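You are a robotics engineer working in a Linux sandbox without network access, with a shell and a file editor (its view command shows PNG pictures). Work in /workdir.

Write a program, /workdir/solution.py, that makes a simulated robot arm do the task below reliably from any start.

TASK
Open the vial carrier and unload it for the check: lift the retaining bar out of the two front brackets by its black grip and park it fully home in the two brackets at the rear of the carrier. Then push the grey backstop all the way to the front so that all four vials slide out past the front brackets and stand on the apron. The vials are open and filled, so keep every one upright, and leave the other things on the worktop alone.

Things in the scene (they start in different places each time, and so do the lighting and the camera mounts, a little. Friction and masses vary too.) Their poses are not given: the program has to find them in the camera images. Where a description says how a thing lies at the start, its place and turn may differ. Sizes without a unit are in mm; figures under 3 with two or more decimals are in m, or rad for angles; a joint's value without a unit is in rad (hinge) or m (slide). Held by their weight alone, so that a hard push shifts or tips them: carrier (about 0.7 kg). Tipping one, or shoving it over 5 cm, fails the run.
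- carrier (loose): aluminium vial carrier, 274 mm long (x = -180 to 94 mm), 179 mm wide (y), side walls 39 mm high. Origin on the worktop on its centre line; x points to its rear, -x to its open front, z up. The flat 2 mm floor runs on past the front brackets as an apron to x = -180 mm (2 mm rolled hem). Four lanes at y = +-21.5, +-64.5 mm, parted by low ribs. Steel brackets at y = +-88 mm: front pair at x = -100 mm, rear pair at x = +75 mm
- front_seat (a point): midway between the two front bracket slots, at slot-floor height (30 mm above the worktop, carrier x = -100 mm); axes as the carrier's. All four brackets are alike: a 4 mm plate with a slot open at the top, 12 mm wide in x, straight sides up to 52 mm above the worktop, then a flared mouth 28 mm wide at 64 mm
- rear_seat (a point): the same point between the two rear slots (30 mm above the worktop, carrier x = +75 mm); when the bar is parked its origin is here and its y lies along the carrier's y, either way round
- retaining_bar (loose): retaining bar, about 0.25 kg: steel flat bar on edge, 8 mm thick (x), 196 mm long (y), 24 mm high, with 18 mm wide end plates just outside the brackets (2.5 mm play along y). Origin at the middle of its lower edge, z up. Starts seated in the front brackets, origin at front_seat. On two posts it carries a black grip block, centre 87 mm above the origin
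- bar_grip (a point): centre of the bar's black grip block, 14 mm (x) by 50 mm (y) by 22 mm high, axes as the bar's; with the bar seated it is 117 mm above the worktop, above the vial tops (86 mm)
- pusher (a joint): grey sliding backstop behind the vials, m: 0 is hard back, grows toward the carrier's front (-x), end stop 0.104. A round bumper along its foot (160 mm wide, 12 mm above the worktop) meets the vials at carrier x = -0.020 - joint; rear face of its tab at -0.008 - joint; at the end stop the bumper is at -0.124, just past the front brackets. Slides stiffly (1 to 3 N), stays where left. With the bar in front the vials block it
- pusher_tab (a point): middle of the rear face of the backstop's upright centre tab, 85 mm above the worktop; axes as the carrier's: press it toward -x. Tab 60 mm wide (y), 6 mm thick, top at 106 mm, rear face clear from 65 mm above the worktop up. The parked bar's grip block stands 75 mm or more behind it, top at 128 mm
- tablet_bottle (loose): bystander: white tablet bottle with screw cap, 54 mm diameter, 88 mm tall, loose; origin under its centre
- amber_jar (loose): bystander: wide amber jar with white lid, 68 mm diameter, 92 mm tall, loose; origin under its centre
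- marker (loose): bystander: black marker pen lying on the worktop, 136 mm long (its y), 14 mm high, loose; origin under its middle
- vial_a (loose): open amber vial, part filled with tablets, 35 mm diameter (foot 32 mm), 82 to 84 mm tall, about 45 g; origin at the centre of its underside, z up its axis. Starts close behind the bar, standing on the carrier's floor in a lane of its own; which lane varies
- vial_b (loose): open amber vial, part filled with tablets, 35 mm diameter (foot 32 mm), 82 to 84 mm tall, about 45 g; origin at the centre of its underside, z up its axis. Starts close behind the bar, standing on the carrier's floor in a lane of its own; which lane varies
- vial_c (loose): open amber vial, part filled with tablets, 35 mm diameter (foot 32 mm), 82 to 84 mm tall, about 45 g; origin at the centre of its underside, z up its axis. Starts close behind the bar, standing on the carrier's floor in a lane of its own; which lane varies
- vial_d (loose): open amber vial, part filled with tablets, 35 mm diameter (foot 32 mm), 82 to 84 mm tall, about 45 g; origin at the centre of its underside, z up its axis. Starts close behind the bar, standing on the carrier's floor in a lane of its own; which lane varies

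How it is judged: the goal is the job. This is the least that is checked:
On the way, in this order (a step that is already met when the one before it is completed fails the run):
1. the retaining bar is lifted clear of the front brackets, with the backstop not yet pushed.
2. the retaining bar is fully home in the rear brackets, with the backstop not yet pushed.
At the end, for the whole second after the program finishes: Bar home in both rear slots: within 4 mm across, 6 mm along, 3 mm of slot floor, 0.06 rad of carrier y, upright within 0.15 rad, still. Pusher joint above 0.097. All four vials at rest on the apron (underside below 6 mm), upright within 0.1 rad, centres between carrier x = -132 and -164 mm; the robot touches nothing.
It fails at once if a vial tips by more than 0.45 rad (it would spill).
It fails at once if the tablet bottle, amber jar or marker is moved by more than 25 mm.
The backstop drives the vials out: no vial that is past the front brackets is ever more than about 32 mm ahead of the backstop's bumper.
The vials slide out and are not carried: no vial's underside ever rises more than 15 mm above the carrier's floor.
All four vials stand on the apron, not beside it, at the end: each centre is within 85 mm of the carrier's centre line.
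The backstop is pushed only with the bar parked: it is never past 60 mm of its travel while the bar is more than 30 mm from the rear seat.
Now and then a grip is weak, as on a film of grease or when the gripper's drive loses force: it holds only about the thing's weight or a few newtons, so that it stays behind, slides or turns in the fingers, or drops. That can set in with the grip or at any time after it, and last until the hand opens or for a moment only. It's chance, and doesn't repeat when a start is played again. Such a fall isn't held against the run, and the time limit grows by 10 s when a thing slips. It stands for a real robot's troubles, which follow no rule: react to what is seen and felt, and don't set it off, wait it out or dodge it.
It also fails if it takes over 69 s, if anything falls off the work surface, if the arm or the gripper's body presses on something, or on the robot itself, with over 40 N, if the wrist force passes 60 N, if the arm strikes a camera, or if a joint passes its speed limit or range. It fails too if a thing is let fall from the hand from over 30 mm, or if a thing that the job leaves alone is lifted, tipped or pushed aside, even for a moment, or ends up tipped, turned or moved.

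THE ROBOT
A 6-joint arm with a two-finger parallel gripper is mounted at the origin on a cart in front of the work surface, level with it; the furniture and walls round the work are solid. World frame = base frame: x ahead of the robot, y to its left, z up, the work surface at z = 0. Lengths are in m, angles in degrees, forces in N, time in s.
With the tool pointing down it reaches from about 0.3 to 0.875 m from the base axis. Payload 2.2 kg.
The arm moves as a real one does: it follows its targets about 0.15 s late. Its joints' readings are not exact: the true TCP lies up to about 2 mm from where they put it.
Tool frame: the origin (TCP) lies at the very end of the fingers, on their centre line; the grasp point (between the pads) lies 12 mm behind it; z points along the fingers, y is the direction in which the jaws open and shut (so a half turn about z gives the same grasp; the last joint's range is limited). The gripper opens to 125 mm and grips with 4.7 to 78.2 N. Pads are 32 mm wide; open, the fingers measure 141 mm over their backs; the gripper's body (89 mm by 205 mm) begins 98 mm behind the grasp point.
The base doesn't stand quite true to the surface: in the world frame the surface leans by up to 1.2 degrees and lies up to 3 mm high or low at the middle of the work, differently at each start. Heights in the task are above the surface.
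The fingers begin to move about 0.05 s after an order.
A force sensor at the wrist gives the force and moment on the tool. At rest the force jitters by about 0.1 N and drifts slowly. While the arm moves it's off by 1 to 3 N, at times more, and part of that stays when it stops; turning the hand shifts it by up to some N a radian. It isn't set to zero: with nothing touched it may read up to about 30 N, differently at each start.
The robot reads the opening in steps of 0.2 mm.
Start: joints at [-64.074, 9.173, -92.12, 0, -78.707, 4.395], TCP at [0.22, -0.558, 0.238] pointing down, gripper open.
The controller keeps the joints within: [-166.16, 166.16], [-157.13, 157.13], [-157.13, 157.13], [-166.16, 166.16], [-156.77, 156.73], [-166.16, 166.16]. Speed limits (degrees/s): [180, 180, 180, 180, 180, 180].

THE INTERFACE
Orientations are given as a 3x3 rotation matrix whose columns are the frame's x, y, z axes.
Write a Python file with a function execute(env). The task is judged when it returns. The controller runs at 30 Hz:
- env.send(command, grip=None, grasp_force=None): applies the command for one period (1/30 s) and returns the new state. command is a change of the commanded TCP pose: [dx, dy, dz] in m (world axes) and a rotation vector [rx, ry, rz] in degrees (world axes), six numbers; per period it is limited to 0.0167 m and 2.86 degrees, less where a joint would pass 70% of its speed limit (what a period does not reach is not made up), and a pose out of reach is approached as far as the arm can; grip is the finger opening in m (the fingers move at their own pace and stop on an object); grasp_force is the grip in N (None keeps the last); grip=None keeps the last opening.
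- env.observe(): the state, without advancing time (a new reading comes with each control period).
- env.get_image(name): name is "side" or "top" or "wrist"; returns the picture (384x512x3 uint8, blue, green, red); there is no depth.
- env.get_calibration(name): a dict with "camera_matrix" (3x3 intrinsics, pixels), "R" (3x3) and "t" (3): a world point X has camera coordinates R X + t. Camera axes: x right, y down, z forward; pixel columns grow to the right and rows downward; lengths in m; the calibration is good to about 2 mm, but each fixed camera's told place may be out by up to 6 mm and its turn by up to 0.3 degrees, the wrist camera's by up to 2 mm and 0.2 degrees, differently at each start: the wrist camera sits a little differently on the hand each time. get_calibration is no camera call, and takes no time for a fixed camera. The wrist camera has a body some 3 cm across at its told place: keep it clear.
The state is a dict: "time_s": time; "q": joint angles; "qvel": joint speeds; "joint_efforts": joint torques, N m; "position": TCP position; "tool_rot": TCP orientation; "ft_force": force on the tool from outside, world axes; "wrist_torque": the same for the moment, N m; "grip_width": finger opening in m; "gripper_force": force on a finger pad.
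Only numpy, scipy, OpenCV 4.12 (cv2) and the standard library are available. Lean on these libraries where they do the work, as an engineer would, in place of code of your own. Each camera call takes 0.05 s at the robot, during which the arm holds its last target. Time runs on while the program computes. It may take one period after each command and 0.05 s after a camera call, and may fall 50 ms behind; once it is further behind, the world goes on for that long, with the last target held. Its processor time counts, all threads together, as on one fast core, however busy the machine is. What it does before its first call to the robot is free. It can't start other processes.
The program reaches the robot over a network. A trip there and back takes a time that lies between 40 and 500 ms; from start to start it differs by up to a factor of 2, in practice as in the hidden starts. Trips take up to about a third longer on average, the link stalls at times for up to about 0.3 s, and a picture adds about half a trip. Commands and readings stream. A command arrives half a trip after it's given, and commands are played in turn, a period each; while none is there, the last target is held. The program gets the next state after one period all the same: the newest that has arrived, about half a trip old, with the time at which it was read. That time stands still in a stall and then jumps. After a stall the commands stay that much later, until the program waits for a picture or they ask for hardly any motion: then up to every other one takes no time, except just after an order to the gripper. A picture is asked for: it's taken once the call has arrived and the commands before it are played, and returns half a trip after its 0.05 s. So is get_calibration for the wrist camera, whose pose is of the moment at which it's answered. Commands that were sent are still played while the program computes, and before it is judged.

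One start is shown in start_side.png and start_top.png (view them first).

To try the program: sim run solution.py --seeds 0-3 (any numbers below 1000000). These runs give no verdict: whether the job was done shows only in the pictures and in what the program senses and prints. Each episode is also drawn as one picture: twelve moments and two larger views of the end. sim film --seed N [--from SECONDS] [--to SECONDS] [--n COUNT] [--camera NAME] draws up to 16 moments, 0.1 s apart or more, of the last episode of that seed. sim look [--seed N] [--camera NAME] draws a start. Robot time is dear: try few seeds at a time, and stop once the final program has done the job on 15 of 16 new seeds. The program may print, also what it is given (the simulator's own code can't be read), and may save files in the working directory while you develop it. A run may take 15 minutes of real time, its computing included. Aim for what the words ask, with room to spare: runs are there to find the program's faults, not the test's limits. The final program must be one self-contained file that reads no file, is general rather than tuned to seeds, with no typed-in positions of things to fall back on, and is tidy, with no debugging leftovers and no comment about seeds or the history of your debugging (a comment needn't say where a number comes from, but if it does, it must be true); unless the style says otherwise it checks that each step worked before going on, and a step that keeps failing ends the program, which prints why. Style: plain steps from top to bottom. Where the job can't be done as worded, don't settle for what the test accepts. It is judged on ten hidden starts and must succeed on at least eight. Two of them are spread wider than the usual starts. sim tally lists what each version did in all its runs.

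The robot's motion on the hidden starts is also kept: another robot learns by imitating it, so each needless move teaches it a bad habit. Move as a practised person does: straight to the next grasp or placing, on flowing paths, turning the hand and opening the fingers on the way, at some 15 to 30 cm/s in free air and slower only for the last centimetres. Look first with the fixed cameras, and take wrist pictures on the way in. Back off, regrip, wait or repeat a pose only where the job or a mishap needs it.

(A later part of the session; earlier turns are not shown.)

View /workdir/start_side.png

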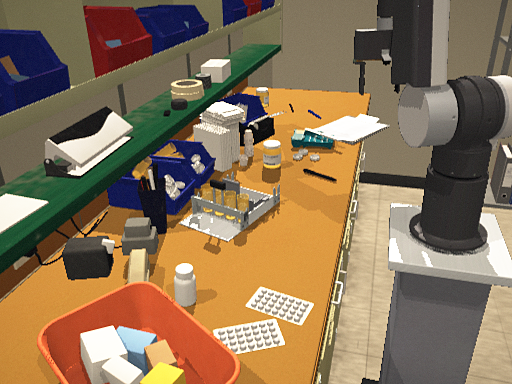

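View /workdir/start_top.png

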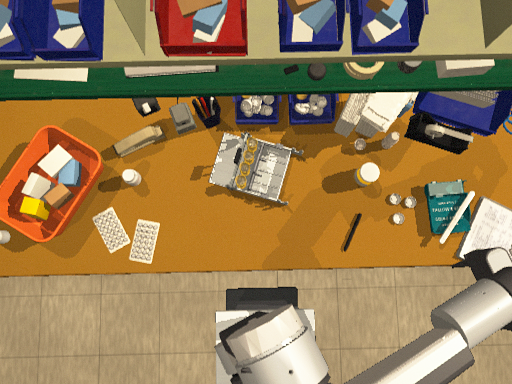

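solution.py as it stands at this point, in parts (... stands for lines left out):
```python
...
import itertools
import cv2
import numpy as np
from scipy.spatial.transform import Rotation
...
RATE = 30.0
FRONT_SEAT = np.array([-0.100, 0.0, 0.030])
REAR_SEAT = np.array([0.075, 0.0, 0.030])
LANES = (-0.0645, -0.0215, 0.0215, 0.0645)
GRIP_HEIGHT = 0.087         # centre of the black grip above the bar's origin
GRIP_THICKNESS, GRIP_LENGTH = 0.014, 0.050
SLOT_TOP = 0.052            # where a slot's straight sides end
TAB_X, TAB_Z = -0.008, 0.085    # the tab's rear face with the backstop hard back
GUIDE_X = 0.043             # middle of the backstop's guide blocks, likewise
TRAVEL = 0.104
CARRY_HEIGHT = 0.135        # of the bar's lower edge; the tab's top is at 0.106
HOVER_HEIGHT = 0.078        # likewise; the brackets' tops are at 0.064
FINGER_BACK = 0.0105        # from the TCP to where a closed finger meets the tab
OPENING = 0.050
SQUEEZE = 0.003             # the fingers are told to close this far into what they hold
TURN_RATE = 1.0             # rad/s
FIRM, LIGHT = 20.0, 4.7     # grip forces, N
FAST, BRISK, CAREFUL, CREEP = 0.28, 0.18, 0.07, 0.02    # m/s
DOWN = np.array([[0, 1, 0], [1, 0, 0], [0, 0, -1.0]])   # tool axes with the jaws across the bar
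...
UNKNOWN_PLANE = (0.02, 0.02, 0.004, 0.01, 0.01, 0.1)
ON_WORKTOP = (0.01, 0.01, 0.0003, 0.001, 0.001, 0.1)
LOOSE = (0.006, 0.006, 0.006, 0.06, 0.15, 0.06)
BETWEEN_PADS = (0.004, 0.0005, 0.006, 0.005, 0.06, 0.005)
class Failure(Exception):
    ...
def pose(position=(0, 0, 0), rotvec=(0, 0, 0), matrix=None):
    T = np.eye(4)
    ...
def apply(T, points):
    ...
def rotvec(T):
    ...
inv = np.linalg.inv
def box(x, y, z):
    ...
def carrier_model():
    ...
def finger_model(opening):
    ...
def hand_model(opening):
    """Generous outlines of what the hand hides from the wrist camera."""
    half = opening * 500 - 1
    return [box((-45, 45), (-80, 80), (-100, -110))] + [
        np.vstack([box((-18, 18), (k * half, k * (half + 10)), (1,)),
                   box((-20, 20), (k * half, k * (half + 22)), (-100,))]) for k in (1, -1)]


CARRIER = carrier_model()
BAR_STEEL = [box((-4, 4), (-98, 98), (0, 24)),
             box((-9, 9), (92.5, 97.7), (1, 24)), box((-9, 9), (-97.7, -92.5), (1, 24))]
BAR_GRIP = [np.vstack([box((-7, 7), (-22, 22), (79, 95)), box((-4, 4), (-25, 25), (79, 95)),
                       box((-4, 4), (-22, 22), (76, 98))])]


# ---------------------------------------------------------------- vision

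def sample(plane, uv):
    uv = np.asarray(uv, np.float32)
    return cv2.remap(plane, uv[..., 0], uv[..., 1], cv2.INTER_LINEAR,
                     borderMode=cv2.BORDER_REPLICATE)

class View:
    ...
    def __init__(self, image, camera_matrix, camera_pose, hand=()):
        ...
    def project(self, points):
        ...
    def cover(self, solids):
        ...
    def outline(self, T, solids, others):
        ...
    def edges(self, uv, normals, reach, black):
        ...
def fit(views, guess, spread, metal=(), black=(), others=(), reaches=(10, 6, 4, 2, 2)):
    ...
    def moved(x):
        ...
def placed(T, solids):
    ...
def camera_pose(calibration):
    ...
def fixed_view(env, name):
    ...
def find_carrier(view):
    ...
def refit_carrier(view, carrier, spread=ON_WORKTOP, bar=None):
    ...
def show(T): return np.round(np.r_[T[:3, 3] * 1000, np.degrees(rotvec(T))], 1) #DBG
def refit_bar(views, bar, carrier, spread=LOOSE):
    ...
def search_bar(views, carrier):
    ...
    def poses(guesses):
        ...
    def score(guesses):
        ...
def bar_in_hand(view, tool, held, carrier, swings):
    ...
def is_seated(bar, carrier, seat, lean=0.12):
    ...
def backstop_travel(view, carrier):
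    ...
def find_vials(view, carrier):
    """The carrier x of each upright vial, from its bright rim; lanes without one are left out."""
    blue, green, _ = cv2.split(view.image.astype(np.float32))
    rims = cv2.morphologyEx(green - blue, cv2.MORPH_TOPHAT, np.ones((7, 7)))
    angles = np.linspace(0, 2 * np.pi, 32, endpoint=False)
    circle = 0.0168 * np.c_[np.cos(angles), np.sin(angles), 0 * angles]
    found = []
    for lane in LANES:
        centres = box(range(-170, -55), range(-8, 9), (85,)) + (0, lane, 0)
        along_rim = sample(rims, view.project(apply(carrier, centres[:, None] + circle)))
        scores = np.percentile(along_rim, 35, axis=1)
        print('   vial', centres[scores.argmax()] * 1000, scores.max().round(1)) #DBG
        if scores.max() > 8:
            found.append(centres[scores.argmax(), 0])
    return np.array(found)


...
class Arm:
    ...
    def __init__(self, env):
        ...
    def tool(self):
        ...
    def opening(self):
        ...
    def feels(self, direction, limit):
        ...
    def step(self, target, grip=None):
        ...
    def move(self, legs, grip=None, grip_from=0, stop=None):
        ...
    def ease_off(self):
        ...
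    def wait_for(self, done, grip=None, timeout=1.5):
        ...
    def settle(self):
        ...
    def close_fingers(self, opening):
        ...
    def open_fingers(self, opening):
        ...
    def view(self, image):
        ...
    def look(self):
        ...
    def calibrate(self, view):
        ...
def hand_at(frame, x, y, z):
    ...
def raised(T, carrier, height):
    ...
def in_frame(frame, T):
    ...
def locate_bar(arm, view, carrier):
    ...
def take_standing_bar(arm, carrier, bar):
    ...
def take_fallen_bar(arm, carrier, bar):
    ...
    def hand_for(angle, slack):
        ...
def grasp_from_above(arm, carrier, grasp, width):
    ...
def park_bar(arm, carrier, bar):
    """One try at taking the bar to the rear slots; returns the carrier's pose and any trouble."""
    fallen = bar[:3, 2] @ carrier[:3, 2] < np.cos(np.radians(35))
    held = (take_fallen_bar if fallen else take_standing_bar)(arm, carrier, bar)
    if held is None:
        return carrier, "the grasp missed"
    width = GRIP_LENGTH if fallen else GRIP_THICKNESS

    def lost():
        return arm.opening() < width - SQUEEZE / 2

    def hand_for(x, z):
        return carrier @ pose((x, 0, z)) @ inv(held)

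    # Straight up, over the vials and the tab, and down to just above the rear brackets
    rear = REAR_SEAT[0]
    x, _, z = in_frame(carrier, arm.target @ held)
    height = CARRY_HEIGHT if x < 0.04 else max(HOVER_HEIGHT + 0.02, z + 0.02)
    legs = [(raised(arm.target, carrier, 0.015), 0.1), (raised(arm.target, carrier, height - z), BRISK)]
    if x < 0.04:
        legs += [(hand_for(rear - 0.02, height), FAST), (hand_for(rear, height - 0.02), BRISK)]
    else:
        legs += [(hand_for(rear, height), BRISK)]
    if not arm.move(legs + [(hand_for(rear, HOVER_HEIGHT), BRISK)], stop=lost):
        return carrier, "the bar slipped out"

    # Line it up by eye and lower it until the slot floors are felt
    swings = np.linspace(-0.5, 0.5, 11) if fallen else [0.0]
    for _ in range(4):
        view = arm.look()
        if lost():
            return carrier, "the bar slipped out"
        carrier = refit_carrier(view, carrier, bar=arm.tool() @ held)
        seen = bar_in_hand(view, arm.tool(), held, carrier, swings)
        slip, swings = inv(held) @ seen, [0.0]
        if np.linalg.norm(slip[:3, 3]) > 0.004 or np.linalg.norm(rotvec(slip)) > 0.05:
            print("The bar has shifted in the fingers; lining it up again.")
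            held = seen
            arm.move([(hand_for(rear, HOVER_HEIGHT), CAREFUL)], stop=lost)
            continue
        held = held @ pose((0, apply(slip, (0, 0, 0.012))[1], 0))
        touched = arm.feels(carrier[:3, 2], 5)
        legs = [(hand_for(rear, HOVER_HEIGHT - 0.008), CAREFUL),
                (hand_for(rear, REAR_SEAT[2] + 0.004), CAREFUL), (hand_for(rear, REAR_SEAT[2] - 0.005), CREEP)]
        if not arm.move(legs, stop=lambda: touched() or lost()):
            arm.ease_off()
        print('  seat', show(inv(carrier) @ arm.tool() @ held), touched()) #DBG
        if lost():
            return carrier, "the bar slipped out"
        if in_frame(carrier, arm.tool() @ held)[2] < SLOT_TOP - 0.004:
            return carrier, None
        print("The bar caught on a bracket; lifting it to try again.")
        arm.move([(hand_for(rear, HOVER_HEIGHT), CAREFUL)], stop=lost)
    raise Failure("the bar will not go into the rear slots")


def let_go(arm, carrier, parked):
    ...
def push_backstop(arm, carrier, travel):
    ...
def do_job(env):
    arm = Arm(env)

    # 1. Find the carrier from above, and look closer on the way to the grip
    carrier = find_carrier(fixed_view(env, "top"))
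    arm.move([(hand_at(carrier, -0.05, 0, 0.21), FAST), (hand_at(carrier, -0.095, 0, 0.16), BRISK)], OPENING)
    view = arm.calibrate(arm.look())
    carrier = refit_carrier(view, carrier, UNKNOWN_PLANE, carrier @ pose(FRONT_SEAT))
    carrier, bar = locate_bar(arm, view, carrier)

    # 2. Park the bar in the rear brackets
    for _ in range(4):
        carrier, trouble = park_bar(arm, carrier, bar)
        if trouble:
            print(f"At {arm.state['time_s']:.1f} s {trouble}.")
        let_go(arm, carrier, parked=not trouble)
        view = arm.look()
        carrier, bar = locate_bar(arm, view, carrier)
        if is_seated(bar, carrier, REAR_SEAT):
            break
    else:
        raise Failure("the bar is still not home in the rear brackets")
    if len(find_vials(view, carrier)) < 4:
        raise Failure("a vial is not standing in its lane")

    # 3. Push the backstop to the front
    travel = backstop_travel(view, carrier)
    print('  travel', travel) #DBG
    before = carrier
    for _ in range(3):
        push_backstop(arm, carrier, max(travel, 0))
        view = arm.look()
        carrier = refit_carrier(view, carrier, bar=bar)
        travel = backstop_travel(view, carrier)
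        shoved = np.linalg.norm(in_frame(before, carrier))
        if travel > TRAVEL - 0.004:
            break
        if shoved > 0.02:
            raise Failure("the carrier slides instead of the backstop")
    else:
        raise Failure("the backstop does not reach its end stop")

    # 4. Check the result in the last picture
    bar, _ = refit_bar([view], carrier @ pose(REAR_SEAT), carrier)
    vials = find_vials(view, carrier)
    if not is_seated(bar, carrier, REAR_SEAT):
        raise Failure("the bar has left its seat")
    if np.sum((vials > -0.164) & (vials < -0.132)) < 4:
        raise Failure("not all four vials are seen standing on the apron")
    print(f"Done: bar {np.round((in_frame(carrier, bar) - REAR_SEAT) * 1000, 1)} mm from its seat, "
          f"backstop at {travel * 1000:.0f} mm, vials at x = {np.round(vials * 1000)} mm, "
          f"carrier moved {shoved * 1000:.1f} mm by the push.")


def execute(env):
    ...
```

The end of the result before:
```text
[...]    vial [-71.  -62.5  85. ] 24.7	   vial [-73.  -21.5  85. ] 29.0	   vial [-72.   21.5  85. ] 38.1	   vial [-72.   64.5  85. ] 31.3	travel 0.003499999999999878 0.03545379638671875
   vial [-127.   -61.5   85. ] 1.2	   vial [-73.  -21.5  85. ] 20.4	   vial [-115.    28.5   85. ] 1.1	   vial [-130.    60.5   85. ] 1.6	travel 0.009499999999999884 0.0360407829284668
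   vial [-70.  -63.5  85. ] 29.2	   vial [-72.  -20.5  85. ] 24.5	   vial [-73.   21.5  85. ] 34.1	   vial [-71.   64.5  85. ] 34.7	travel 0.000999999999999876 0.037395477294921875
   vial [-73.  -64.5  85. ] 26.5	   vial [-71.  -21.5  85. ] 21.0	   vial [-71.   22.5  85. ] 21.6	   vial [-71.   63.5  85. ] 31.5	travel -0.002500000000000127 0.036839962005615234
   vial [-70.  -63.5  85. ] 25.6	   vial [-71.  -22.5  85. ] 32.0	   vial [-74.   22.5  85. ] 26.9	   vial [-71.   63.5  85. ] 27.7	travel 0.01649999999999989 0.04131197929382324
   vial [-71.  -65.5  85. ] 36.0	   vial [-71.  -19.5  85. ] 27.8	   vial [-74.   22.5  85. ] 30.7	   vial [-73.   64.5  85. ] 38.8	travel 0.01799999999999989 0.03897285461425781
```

```bash
cd /workdir; python3 - <<'E'
s=open('solution.py').read()
s=s.replace('''    travel = backstop_travel(view, carrier)
    print('  travel', travel) #DBG
    before = carrier
''','''    before, travel = carrier, 0.0
''')
s=s.replace("        print('   vial', centres[scores.argmax()] * 1000, scores.max().round(1)) #DBG\n","")
open('solution.py','w').write(s)
E
cat > inj.txt <<'E'

_park=park_bar; _done=[0]
def park_bar(arm,carrier,bar):
    if _done[0]: return _park(arm,carrier,bar)
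    _done[0]=1; step=arm.step; n=[0]; got=[0]
    def s2(t,grip=None):
        p=in_frame(carrier,t)*1000-(0,0,69)
        if arm.opening()<.016: got[0]=1
        if n[0] or (got[0] and (COND)): n[0]+=1
        step(t,(0.016 if n[0]<=NT else 0.011) if 0<n[0]<NT+3 else grip)
    arm.step=s2
    try: return _park(arm,carrier,bar)
    finally: arm.step=step
E
cat > inj.sh <<'E'
(cat solution.py; sed "s/COND/$2/;s/NT/${3:-7}/g" inj.txt; cat rec.txt) > dev.py; sim run dev.py --seeds $1 | grep -v '^1 run'
E
cat solution.py rec.txt > dev.py; sim run dev.py --seeds 20-23
```

```text
seed 20: ran (16.21 s, 0.4 s of it while the program computed)
  peaks (forces smoothed over 0.04 s; joint_speed as a share of its limit): {'wrist_N': 11.9, 'joint_speed': 0.2}
  printed:
      fingers [ 0.1  0.4 -1.5  0.   0.  -0. ] 0.5594405594405595
      carrier [510.6 -34.6   4.7  -0.7  -1.2 -84.9] 0.8
      carrier [510.7 -34.6   4.7  -0.7  -1.3 -84.9] 0.82
      bar [-101.9   -1.5   30.6   -0.1    1.5   -0.1] 0.87
      grasp 0.013987 19.997684955596924
      carrier [508.4 -35.2   4.6  -0.8  -1.3 -84.2] 0.65
      in hand [-1.7  0.1  2.4 -0.   1.5  0. ] 0.64
      seat [75.   0.6 28.4  0.  -0.1  0.1] True
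      carrier [508.6 -35.2   4.8  -0.8  -1.3 -84.2] 0.63
      bar [-100.    0.   30.   -0.    0.    0.] 0.0
      carrier [508.6 -35.2   4.9  -0.8  -1.3 -84.2] 0.67
      bar [75.2 -0.1 28.6 -0.1  0.3 -0. ] 0.85
      carrier [508.8 -34.7   5.1  -0.8  -1.3 -84.3] 0.74
      bar [75.7  0.2 28.9  0.3  0.3  0.3] 0.92
    Done: bar [ 0.7  0.2 -1.1] mm from its seat, backstop at 103 mm, vials at x = [-138. -138. -138. -137.] mm, carrier moved 0.6 mm by the push.
    d/r_21583674.pk
seed 21: ran (16.24 s, 0.39 s of it while the program computed)
  peaks (forces smoothed over 0.04 s; joint_speed as a share of its limit): {'wrist_N': 14.63, 'joint_speed': 0.23}
  printed:
      fingers [ 1.1  0.6 -1.5 -0.   0.   0. ] 0.6267605633802817
      carrier [ 447.8   73.2    5.8   -1.9   -0.1 -104.8] 0.77
      carrier [ 447.8   73.2    5.8   -1.9   -0.1 -104.8] 0.79
      bar [-100.    -0.8   30.    -0.1    0.9   -0.1] 0.92
      grasp 0.013987 19.963664710521698
      carrier [ 446.8   72.2    5.6   -1.9   -0.1 -104.6] 0.65
      in hand [-1.3  0.3  1.8 -0.1  1.2  0. ] 0.64
      seat [74.6  0.7 28.3  0.  -0.   0.1] True
      carrier [ 447.1   72.6    5.7   -1.9   -0.1 -104.6] 0.62
      bar [-99.4   0.   29.7   0.1   0.5   0.2] 0.01
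      carrier [ 447.1   72.6    5.8   -1.9   -0.1 -104.7] 0.65
      bar [76.   0.6 28.8 -0.2  0.1  0.1] 0.76
      carrier [ 447.3   72.9    6.1   -1.9   -0.1 -104.7] 0.75
      bar [76.1  0.8 29.4  0.4  0.1  0.3] 0.9
    Done: bar [ 1.1  0.8 -0.6] mm from its seat, backstop at 103 mm, vials at x = [-139. -138. -138. -139.] mm, carrier moved 0.5 mm by the push.
    d/r_21583615.pk
seed 22: ran (16.47 s, 0.49 s of it while the program computed)
  peaks (forces smoothed over 0.04 s; joint_speed as a share of its limit): {'wrist_N': 9.24, 'joint_speed': 0.19}
  printed:
      fingers [-0.3  0.7 -0.9  0.   0.  -0. ] 0.5594405594405595
      carrier [ 528.8 -100.8    1.8   -1.1   -0.5  -78.9] 0.84
      carrier [ 528.8 -100.8    1.8   -1.1   -0.5  -78.9] 0.83
      bar [-99.1   0.5  30.   -0.4   0.9   0.1] 0.81
      grasp 0.013987 19.94446098804474
      carrier [ 528.4 -101.1    1.6   -1.1   -0.5  -78.7] 0.64
      in hand [-1.   0.2  2.2 -0.2  1.5  0.1] 0.65
      seat [75.2  0.7 27.5  0.  -0.1  0.1] True
      carrier [ 528.7 -101.     1.8   -1.1   -0.5  -78.7] 0.62
      bar [-100.   -0.   30.   -0.    0.   -0.] 0.0
      carrier [ 528.7 -101.1    1.9   -1.1   -0.5  -78.7] 0.67
      bar [76.1  0.  27.9 -0.4  0.3  0.2] 0.78
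      carrier [ 529.  -100.8    2.1   -1.1   -0.5  -78.7] 0.75
      bar [76.5 -0.2 28.4  0.2  0.4  0.2] 0.89
    Done: bar [ 1.5 -0.2 -1.6] mm from its seat, backstop at 104 mm, vials at x = [-139. -138. -138. -139.] mm, carrier moved 0.5 mm by the push.
    d/r_21583927.pk
seed 23: ran (16.11 s, 0.38 s of it while the program computed)
  peaks (forces smoothed over 0.04 s; joint_speed as a share of its limit): {'wrist_N': 12.85, 'joint_speed': 0.19}
  printed:
      fingers [-0.2  0.7 -1.8  0.   0.   0. ] 0.5944055944055944
      carrier [ 545.5    4.9    8.    -0.7   -0.9 -103.8] 0.81
      carrier [ 545.5    4.9    8.    -0.7   -0.9 -103.8] 0.83
      bar [-99.5  -1.4  30.   -0.1   0.9  -0.2] 0.73
      grasp 0.013987 19.939633905887604
      carrier [ 543.6    4.     7.7   -0.8   -0.9 -103.4] 0.66
      in hand [-2.   0.1  3.1 -0.1  1.8  0. ] 0.67
      seat [74.6  0.7 28.7  0.  -0.   0.1] True
      carrier [ 544.1    4.3    7.8   -0.8   -0.9 -103.4] 0.63
      bar [-100.    0.   30.   -0.   -0.   -0.] 0.0
      carrier [ 544.1    4.2    7.9   -0.7   -0.9 -103.4] 0.66
      bar [75.7 -0.3 28.4 -0.2  0.3 -0.1] 0.79
      carrier [ 543.8    5.     8.    -0.8   -0.9 -103.5] 0.75
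      bar [76.2  0.3 28.9  0.3  0.3  0.1] 0.95
    Done: bar [ 1.2  0.3 -1.1] mm from its seat, backstop at 103 mm, vials at x = [-138. -139. -137. -139.] mm, carrier moved 0.9 mm by the push.
    d/r_21583796.pk
seed 20 drawn, picture: /workdir/pics/film_20_20.png
seed 21 drawn, picture: /workdir/pics/film_20_21.png
seed 22 drawn, picture: /workdir/pics/film_20_22.png
seed 23 drawn, picture: /workdir/pics/film_20_23.png
4 run
```

```bash
cd /workdir; cat > lib.py <<'E'
from solution import *
import pickle,glob,time
np.set_printoptions(precision=2,suppress=True,linewidth=200)
def draw(v,items,k=2):
    o=cv2.resize(v.image,None,fx=k,fy=k,interpolation=cv2.INTER_CUBIC)
    for T,S,col in items:
        P,N=v.outline(T,S,())
        for p in v.project(apply(T,P)): cv2.circle(o,tuple(np.round((p+.5)*k-.5).astype(int)),1,col,-1)
    return o
def load(f):
    D=pickle.load(open(f,'rb'));V=[View(*v) for v in D['views']];c=find_carrier(V[0]);c=refit_carrier(V[2],c,UNKNOWN_PLANE,c@pose(FRONT_SEAT));return D,V,c
tp=lambda s:pose(s['position'],matrix=s['tool_rot'])
E
cat > t7.py <<'E'
from lib import *
O=[]
for f in ['d/r_21583674.pk','d/r_21583796.pk']:
    D,V,c=load(f);L=D['log'];i=[k for k,l in enumerate(L) if l[2]['grip_width']<.015][0]
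    g=tp(L[i+2][2]);held=inv(g)@c@pose(FRONT_SEAT+(0,-.0014,0))
    for k in range(i-16,i+30):
        s=L[k][2];print(k-i,round(L[k][0][2]*1000,1),show(inv(c)@tp(s)@held),s['q']-L[i+2][2]['q'],c[:3,:3].T@(s['ft_force']-L[i-3][2]['ft_force']))
    b=tp(D['ims'][2][2])@held
    O.append(np.uint8(255*(draw(V[3],[(b,BAR_STEEL,(255,0,0)),(b,BAR_GRIP,(0,255,0))],5)[300:1700,900:1500]/255)**.6))
cv2.imwrite('a.png',np.hstack(O))
E
python3 t7.py | head -50
```

View /workdir/a.png

```text
  carrier [510.6 -34.6   4.7  -0.7  -1.2 -84.9] 0.8
-16 -2.2 [-99.6  -2.8  53.2  -0.2   0.1   0.1] [-0.05 -1.61  1.09  0.15 -2.84 -0.27] [-1.43  0.07 -0.26]
-15 -1.7 [-99.8  -2.6  49.9  -0.1   0.    0.1] [-0.01 -1.38  0.94  0.11 -2.45 -0.19] [-0.55  0.87 -0.48]
-14 -1.1 [-99.9  -2.4  46.7  -0.1   0.    0.1] [ 0.01 -1.16  0.79  0.07 -2.07 -0.13] [-0.52  0.27  0.23]
-13 -0.7 [-99.8  -2.3  43.6  -0.1   0.    0. ] [ 0.   -0.94  0.64  0.05 -1.7  -0.09] [-0.36  0.16  0.26]
-12 -0.3 [-99.7  -2.3  40.6  -0.1  -0.    0. ] [-0.   -0.74  0.5   0.04 -1.36 -0.06] [0.19 0.49 0.23]
-11 -0.1 [-99.8  -2.5  37.9  -0.1  -0.    0. ] [-0.   -0.55  0.36  0.03 -1.05 -0.04] [-0.04  0.78 -0.44]
-10 -0.0 [-99.8  -2.6  35.5  -0.2  -0.    0. ] [ 0.   -0.38  0.25  0.03 -0.79 -0.03] [ 0.02  0.02 -0.48]
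-9 0.0 [-99.9  -2.7  33.5  -0.2  -0.    0. ] [ 0.   -0.25  0.16  0.03 -0.57 -0.02] [-0.38  0.12 -0.59]
-8 0.0 [-99.9  -2.8  32.   -0.2  -0.    0. ] [-0.   -0.15  0.09  0.02 -0.41 -0.02] [-0.31 -0.3  -0.49]
-7 0.0 [-99.9  -2.7  31.   -0.2  -0.    0. ] [-0.   -0.08  0.04  0.02 -0.28 -0.01] [-0.26 -0.19 -0.36]
-6 0.0 [-99.9  -2.5  30.4  -0.1  -0.    0. ] [ 0.   -0.03  0.02  0.02 -0.19 -0.01] [-0.33 -0.02 -0.25]
-5 0.0 [-100.    -2.2   30.1   -0.1   -0.     0. ] [ 0.   -0.01  0.01  0.01 -0.12 -0.01] [-0.16 -0.07  0.05]
-4 0.0 [-100.    -1.9   30.    -0.1   -0.     0. ] [ 0.    0.    0.01  0.01 -0.08 -0.01] [ 0.19 -0.03  0.27]
-3 0.0 [-100.    -1.7   30.    -0.    -0.     0. ] [ 0.    0.    0.01  0.01 -0.04 -0.01] [0. 0. 0.]
-2 0.0 [-100.    -1.5   30.    -0.     0.     0. ] [-0.    0.    0.01  0.   -0.02 -0.01] [0.   0.23 0.1 ]
-1 0.0 [-100.1   -1.4   30.    -0.     0.     0. ] [ 0.    0.    0.01  0.01 -0.01 -0.01] [-0.02  0.28  0.18]
0 0.0 [-100.    -1.4   30.    -0.     0.     0. ] [ 0.    0.01  0.01  0.   -0.   -0.01] [-0.   -0.02  0.14]
1 0.0 [-100.    -1.5   30.    -0.    -0.    -0. ] [ 0.  0. -0.  0. -0.  0.] [ 0.28 -0.2   1.02]
2 0.0 [-100.    -1.4   30.     0.    -0.     0. ] [0. 0. 0. 0. 0. 0.] [ 0.09 -0.06  0.86]
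3 0.0 [-100.    -1.4   30.    -0.    -0.     0. ] [ 0. -0. -0. -0.  0.  0.] [ 0.09 -0.19  0.8 ]
4 0.0 [-100.    -1.4   30.    -0.     0.    -0. ] [-0. -0. -0.  0.  0.  0.] [ 0.26 -0.22  1.44]
5 0.0 [-100.    -1.4   30.    -0.    -0.    -0. ] [0. 0. 0. 0. 0. 0.] [ 0.18 -0.21  1.77]
6 0.2 [-100.    -1.4   30.    -0.    -0.     0. ] [ 0.    0.01  0.   -0.   -0.    0.  ] [ 0.   -0.26  2.14]
7 0.5 [-100.    -1.4   30.    -0.    -0.     0. ] [ 0.    0.01  0.   -0.   -0.    0.  ] [ 0.08 -0.45  2.44]
8 0.9 [-100.    -1.4   30.    -0.    -0.     0. ] [ 0.    0.01  0.01 -0.   -0.    0.  ] [-0.01 -0.42  2.66]
9 1.4 [-100.    -1.4   30.    -0.    -0.     0. ] [ 0.    0.01  0.01 -0.   -0.    0.  ] [ 0.3  -0.44  3.05]
10 2.0 [-100.    -1.4   29.9   -0.    -0.     0. ] [ 0.    0.01  0.01 -0.   -0.01  0.  ] [ 0.06 -0.46  3.33]
11 2.7 [-100.    -1.4   30.    -0.    -0.    -0. ] [ 0.    0.01  0.01 -0.   -0.    0.  ] [ 0.17 -0.48  3.23]
12 3.4 [-100.    -1.4   29.9   -0.    -0.     0. ] [ 0.    0.01  0.01 -0.   -0.    0.  ] [-0.03 -0.41  3.28]
13 4.1 [-100.    -1.4   30.    -0.    -0.     0. ] [ 0.    0.01  0.01 -0.   -0.    0.  ] [ 0.1  -0.41  2.99]
14 4.6 [-100.    -1.5   30.    -0.     0.     0. ] [-0. -0. -0.  0. -0. -0.] [-0.01  1.26  0.03]
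15 5.1 [-99.9  -2.6  30.1  -0.1  -0.   -0. ] [-0.   -0.05 -0.03  0.02 -0.12 -0.  ] [-0.49  0.58 -2.16]
16 5.5 [-99.7  -3.8  30.7  -0.2  -0.   -0. ] [-0.   -0.14 -0.05  0.02 -0.3  -0.01] [-0.71  1.18 -4.29]
17 5.7 [-99.5  -5.1  32.5  -0.4  -0.   -0. ] [-0.   -0.28  0.01  0.03 -0.65 -0.  ] [-0.62 -0.32 -3.67]
18 5.9 [-99.2  -5.8  35.4  -0.5  -0.1  -0. ] [-0.   -0.49  0.13  0.02 -1.08 -0.  ] [ 0.1  -0.53 -2.86]
19 6.0 [-99.1  -5.8  39.2  -0.5  -0.1  -0. ] [-0.   -0.74  0.32  0.02 -1.54 -0.  ] [-0.25  0.36 -4.22]
20 6.0 [-99.1  -5.5  43.8  -0.4  -0.1  -0. ] [ 0.   -1.04  0.56  0.03 -2.04 -0.  ] [-1.1  -0.45 -3.62]
21 6.0 [-99.   -4.7  48.9  -0.4  -0.1  -0.1] [ 0.   -1.36  0.83  0.02 -2.56 -0.  ] [-0.71  0.16 -3.23]
22 6.0 [-98.9  -3.9  54.5  -0.3  -0.1  -0.1] [-0.   -1.71  1.13  0.02 -3.11 -0.  ] [ 0.54  0.39 -3.54]
23 6.0 [-98.8  -3.   60.4  -0.2  -0.1  -0.1] [ 0.   -2.07  1.44  0.02 -3.7  -0.  ] [ 0.69 -0.68 -3.02]
24 6.0 [-98.8  -2.4  66.5  -0.1  -0.1  -0.1] [ 0.   -2.43  1.77  0.02 -4.32 -0.  ] [ 0.02 -0.53 -1.29]
25 5.8 [-98.7  -2.   72.5  -0.1  -0.   -0.1] [ 0.   -2.79  2.1   0.02 -4.96 -0.01] [ 0.25 -1.19 -3.11]
26 5.5 [-98.4  -1.9  78.4  -0.1  -0.1  -0.1] [ 0.   -3.13  2.43  0.02 -5.62 -0.01] [ 0.15 -0.46 -2.43]
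27 4.8 [-98.3  -1.9  84.3  -0.1  -0.1  -0.1] [ 0.   -3.47  2.77  0.02 -6.29 -0.01] [-0.57 -0.21 -2.81]
28 4.0 [-98.2  -2.   90.2  -0.1  -0.1  -0.1] [ 0.02 -3.79  3.11  0.02 -6.96 -0.02] [-0.92  0.2  -2.45]
29 3.1 [-98.3  -2.   96.1  -0.1  -0.1  -0.1] [ 0.03 -4.11  3.47  0.04 -7.63 -0.03] [-1.18  0.03 -0.47]
  carrier [ 545.5    4.9    8.    -0.7   -0.9 -103.8] 0.81
-16 -2.5 [-99.4  -2.3  52.1  -0.1  -0.    0. ] [-0.02 -1.34  1.    0.09 -2.45 -0.14] [-0.45  0.52 -0.5 ]
-15 -2.0 [-99.6  -2.3  48.8  -0.1  -0.    0. ] [-0.   -1.14  0.86  0.07 -2.11 -0.09] [-0.83  0.54 -0.15]
Exception ignored on flushing sys.stdout:
BrokenPipeError: [Errno 32] Broken pipe
```

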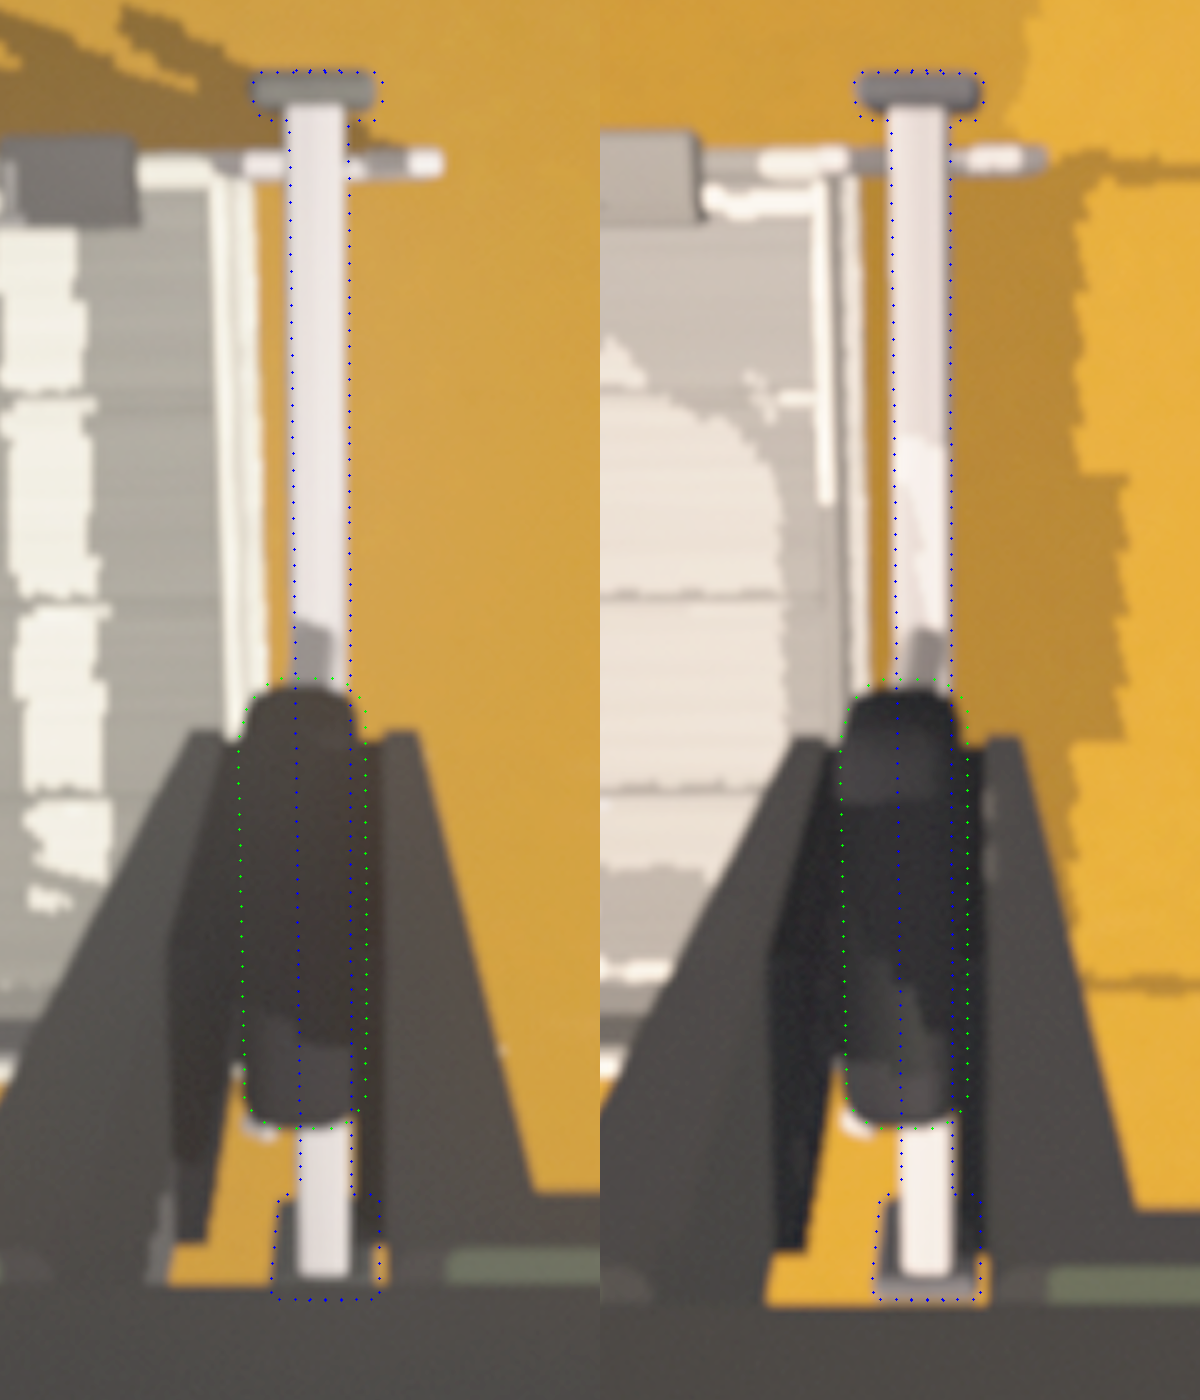

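```bash
cd /workdir; python3 - <<'E'
s=open('solution.py').read()
a=s.index('BAR_GRIP = ');b=s.index('# ---------------------------------------------------------------- vision')
s=s[:a]+'''BAR_GRIP = [np.vstack([box((-6.8, 6.8), (-21, 21), (80, 94)), box((-3.5, 3.5), (-24.5, 24.5), (80, 94)),
                       box((-3.5, 3.5), (-21, 21), (76.3, 97.7))])]


'''+s[b:]
s=s.replace('''    legs = [(raised(arm.target, carrier, 0.015), 0.1), (raised(arm.target, carrier, height - z), BRISK)]
''','''    # The hand drifts toward the base as a lift starts, so it is aimed a little outward
    outward = pose(0.0015 * arm.target[:3, 3] * (1, 1, 0) / np.hypot(*arm.target[:2, 3])) @ arm.target
    legs = [(raised(outward, carrier, 0.004), 0.05), (raised(outward, carrier, 0.018), 0.08),
            (raised(arm.target, carrier, height - z), BRISK)]
''')
open('solution.py','w').write(s)
E
cat > t7.py <<'E'
from lib import *
for f in sorted(glob.glob('d/r_*')):
    D,V,c=load(f);L=D['log'];i=[k for k,l in enumerate(L) if l[2]['grip_width']<.015][0]
    b,_=refit_bar([V[2]],c@pose(FRONT_SEAT),c)
    g=tp(L[i+2][2]);held=inv(g)@c@pose(FRONT_SEAT+(0,in_frame(c,b)[1],0))
    c=refit_carrier(V[3],c);print(show(inv(held)@bar_in_hand(V[3],tp(D['ims'][2][2]),held,c,[0])))
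    for v in V[4:]: c=refit_carrier(v,c);refit_bar([v],c@pose(REAR_SEAT),c)
E
python3 t7.py | grep -v carrier; mv d/r_* d/old/
bash inj.sh 30 "p[2]>32" 12;bash inj.sh 13 "p[0]>-40"; bash inj.sh 14 "p[0]>10"; bash inj.sh 15 "p[0]>55"
```

```text
  bar [-99.2  -0.5  31.    0.2   0.4  -0. ] 0.99
  in hand [ 0.7 -0.  -3.5  0.  -0.8 -0. ] 0.61
[-0.1 -0.6  3.5 -0.8  0.   0. ]
  bar [75.8  0.8 29.7  0.1  0.3  0.1] 0.84
  bar [75.9  0.8 29.8  0.2  0.1  0.1] 0.82
  bar [-100.2   -1.1   31.7    0.1    0.3    0.1] 0.97
  in hand [ 0.6 -0.3 -3.4  0.1 -0.9 -0.1] 0.65
[-0.5 -0.7  3.4 -0.9  0.1  0.1]
  bar [75.1  0.  29.4 -0.   0.4 -0. ] 0.85
  bar [75.3  0.4 29.7  0.1  0.   0.1] 0.83
  bar [-99.8  -1.2  30.6   0.2   0.9  -0.2] 0.8
  in hand [ 0.4 -0.3 -2.5  0.1 -0.6 -0.1] 0.66
[-0.4 -0.5  2.5 -0.6  0.1  0.1]
  bar [75.5 -0.2 29.2 -0.   0.5 -0.1] 0.86
  bar [75.9  0.3 29.7  0.2  0.1 -0. ] 0.85
  bar [-99.2   0.7  30.8  -0.1   0.8   0.1] 0.88
  in hand [ 1.2 -0.2 -3.1 -0.  -0.9 -0. ] 0.61
[-0.2 -0.1  3.1 -0.9 -0.   0. ]
  bar [76.   0.2 28.8 -0.1  0.4  0.2] 0.84
  bar [76.2 -0.1 28.9 -0.   0.3  0.1] 0.8
seed 30: ran (20.31 s, 0.38 s of it while the program computed)
  peaks (forces smoothed over 0.04 s; joint_speed as a share of its limit): {'wrist_N': 14.1, 'joint_speed': 0.23}
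  printed:
      fingers [-0.6  0.3 -0.7  0.1  0.  -0. ] 0.5874125874125874
      carrier [462.9 113.4  -0.6  -0.3  -1.4 -81.7] 0.84
      carrier [462.9 113.4  -0.6  -0.3  -1.4 -81.7] 0.85
      bar [-100.3   -0.8   30.6    0.2    1.1    0.1] 0.93
      grasp 0.013987 19.927878677845
    At 6.5 s the bar slipped out.
      carrier [463.  113.2  -0.6  -0.3  -1.4 -81.8] 0.86
      bar [-99.7  -0.9  30.7   0.3   0.4   0. ] 0.99
      grasp 0.013987 19.988436698913574
      carrier [462.5 112.8  -0.7  -0.3  -1.5 -81.6] 0.65
      in hand [-0.1  0.2 -2.5  0.  -0.6  0. ] 0.66
      seat [74.8  0.8 28.6  0.  -0.   0.1] True
      carrier [462.7 112.6  -0.6  -0.3  -1.5 -81.6] 0.62
      bar [-99.    0.   29.6   0.2   0.8   0.4] 0.01
      carrier [462.7 112.6  -0.6  -0.3  -1.5 -81.6] 0.66
      bar [75.   1.4 29.1  0.2  0.4  0.1] 0.85
      carrier [462.5 113.4  -0.5  -0.3  -1.5 -81.6] 0.74
      bar [75.3  1.5 28.9  0.2  0.2  0.1] 0.82
    Done: bar [ 0.3  1.5 -1.1] mm from its seat, backstop at 103 mm, vials at x = [-138. -138. -139. -138.] mm, carrier moved 0.8 mm by the push.
    d/r_21593942.pk
seed 30 drawn, picture: /workdir/pics/film_21_30.png
seed 13: ran (23.56 s, 0.7 s of it while the program computed)
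  peaks (forces smoothed over 0.04 s; joint_speed as a share of its limit): {'wrist_N': 12.91, 'joint_speed': 0.22}
  printed:
      fingers [ 0.3  1.5 -1.3 -0.   0.  -0. ] 0.5845070422535211
      carrier [515.4  90.7   4.3  -1.    0.2 -96.9] 0.81
      carrier [515.4  90.7   4.3  -1.    0.2 -97. ] 0.82
      bar [-99.3  -0.1  31.    0.1   0.8  -0.1] 0.99
      grasp 0.013987 19.953453540802002
    At 7.2 s the bar slipped out.
      carrier [515.9  90.3   4.3  -1.    0.2 -96.9] 0.61
      bar [-99.9   0.   29.9   0.    0.1   0.1] 0.01
      carrier [515.8  90.2   4.3  -1.    0.2 -96.9] 0.62
      bar [77.8  0.  29.9  0.  -4.3  0.3] 0.02
    The bar is in neither pair of slots; looking for it.
      carrier [515.4  89.9   4.6  -1.    0.2 -97. ] 0.88
      score 4.2395142912864685
      bar [-34.2   1.8  39.1  -0.1  13.2   0.3] 0.7
      grasp 0.013987 19.99196469783783
      carrier [515.3  89.8   4.3  -1.    0.2 -96.9] 0.67
      in hand [ 0.1  0.3 -2.3 -0.  -1.   0. ] 0.65
      seat [74.6  0.6 28.6  0.  -0.   0.1] True
      carrier [516.   90.3   4.4  -1.    0.2 -96.9] 0.61
      bar [-99.1   0.   29.6   0.2   0.8   0.4] 0.01
      carrier [516.   90.2   4.5  -1.    0.2 -96.9] 0.66
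      bar [75.5  0.8 28.6  0.   0.6  0.1] 0.83
      carrier [515.5  90.7   4.5  -1.    0.2 -96.9] 0.76
      bar [75.7  1.  29.3  0.1  0.1  0. ] 0.84
    Done: bar [ 0.7  1.  -0.7] mm from its seat, backstop at 104 mm, vials at x = [-138. -138. -139. -139.] mm, carrier moved 0.7 mm by the push.
    d/r_21598026.pk
seed 13 drawn, picture: /workdir/pics/film_22_13.png
seed 14: ran (38.62 s, 1.64 s of it while the program computed)
  peaks (forces smoothed over 0.04 s; joint_speed as a share of its limit): {'wrist_N': 10.45, 'joint_speed': 0.32}
  printed:
      fingers [-0.5  0.8 -1.2  0.1  0.  -0. ] 0.5734265734265734
      carrier [604.2  39.5   3.1  -0.7  -0.9 -69.6] 0.78
      carrier [604.2  39.5   3.1  -0.7  -0.9 -69.6] 0.8
      bar [-100.2    0.4   31.3    0.4    0.9   -0.2] 0.93
      grasp 0.013987 19.94994878768921
    At 7.1 s the bar slipped out.
      carrier [604.4  39.6   2.9  -0.7  -1.  -69.4] 0.59
      bar [-100.   -0.   30.   -0.   -0.   -0.] 0.0
      carrier [604.4  39.6   2.9  -0.7  -1.  -69.4] 0.59
      bar [76.2  0.  30.1 -0.   1.   0.3] 0.01
    The bar is in neither pair of slots; looking for it.
      carrier [605.9  35.5   3.2  -0.7  -1.  -69.4] 0.57
      score 4.687240958213806
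      bar [ 30.2   0.9  55.1  -0.4 120.4  -1. ] 0.71
      grasp 0.050038 4.702517464756966
    At 16.2 s the bar slipped out.
      carrier [603.1  39.    3.   -0.7  -1.  -69.5] 0.63
      bar [-100.    0.   30.   -0.   -0.    0.] 0.0
      carrier [603.1  39.    3.   -0.7  -1.  -69.6] 0.64
      bar [76.6  0.  30.3 -0.  -3.6  0.3] 0.04
    The bar is in neither pair of slots; looking for it.
      carrier [604.7  35.2   3.3  -0.7  -1.  -69.9] 0.58
      score 4.590456485748291
      bar [ 30.4   0.7  54.9  -0.4 120.3  -0.8] 0.72
      grasp 0.050038 4.699563905596733
      carrier [602.1  37.9   3.4  -0.7  -1.  -70. ] 0.38
      in hand [ 3.4  0.2  5.  -0.1 -4.6 -0. ] 0.79
    The bar has shifted in the fingers; lining it up again.
      carrier [602.7  36.5   3.5  -0.7  -1.  -70.3] 0.34
      in hand [-0.   0.  -0.  -0.   0.1  0.1] 0.83
      seat [75.6  1.9 29.2  0.3 -0.1  0.1] True
      carrier [602.   37.6   3.5  -0.7  -1.  -70. ] 0.65
      bar [-99.6   0.   29.8   0.1   0.3   0.2] 0.01
      carrier [602.   37.6   3.5  -0.7  -1.  -70. ] 0.69
      bar [76.4  2.  28.9  0.2  0.5  0. ] 0.71
      carrier [602.5  38.    3.6  -0.7  -1.  -70.4] 0.56
      bar [77.   2.1 29.3  0.2 -0.2 -0. ] 0.82
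    Done: bar [ 2.   2.1 -0.7] mm from its seat, backstop at 104 mm, vials at x = [-139. -139. -139. -140.] mm, carrier moved 0.6 mm by the push.
    d/r_21606450.pk
seed 14 drawn, picture: /workdir/pics/film_23_14.png
seed 15: ran (26.88 s, 0.97 s of it while the program computed)
  peaks (forces smoothed over 0.04 s; joint_speed as a share of its limit): {'wrist_N': 8.52, 'joint_speed': 0.41}
  printed:
      fingers [ 0.6 -1.5 -1.3  0.1  0.   0. ] 0.5944055944055944
      carrier [ 572.4   38.5    1.5   -0.2    0.6 -106.8] 0.81
      carrier [ 572.4   38.5    1.5   -0.2    0.6 -106.8] 0.82
      bar [-99.6   0.4  31.3   0.3   0.6  -0.1] 0.94
      grasp 0.013987 19.96332049369812
    At 7.4 s the bar slipped out.
      carrier [ 572.4   37.8    1.4   -0.2    0.6 -106.8] 0.51
      bar [-99.4   0.   29.8   0.1   0.4   0.2] 0.01
      carrier [ 572.4   37.8    1.4   -0.2    0.6 -106.8] 0.55
      bar [72.4  2.2 27.1 -0.3 -0.6 -0.1] 0.27
    The bar is in neither pair of slots; looking for it.
      carrier [ 571.8   37.2    1.7   -0.2    0.6 -107. ] 0.83
      score 6.141558945178986
      bar [65.8  1.8 57.9  0.  71.1 -0.1] 0.84
      grasp 0.050038 4.700000882148743
      carrier [ 572.2   38.6    1.7   -0.2    0.6 -107. ] 0.71
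      in hand [-0.8 -0.   2.5  0.   6.4 -0. ] 0.82
    The bar has shifted in the fingers; lining it up again.
      carrier [ 572.7   36.8    1.9   -0.2    0.6 -107. ] 0.91
      in hand [-0.1 -0.1  0.2  0.   0.2  0. ] 0.82
      seat [74.7  1.4 28.9  0.2 -0.1  0.1] True
      carrier [ 571.8   36.5    1.8   -0.1    0.6 -107.1] 0.63
      bar [-99.3   0.   29.7   0.1   0.5   0.3] 0.01
      carrier [ 571.8   36.5    1.8   -0.1    0.6 -107.1] 0.69
      bar [74.7  1.9 28.1  0.2  0.6 -0.1] 0.82
      carrier [ 572.2   37.     1.9   -0.1    0.6 -106.8] 0.76
      bar [74.8  2.4 29.5  0.3  0.2 -0.1] 0.8
    Done: bar [-0.2  2.4 -0.5] mm from its seat, backstop at 103 mm, vials at x = [-138. -139. -138. -139.] mm, carrier moved 0.7 mm by the push.
    d/r_21611707.pk
seed 15 drawn, picture: /workdir/pics/film_24_15.png
```

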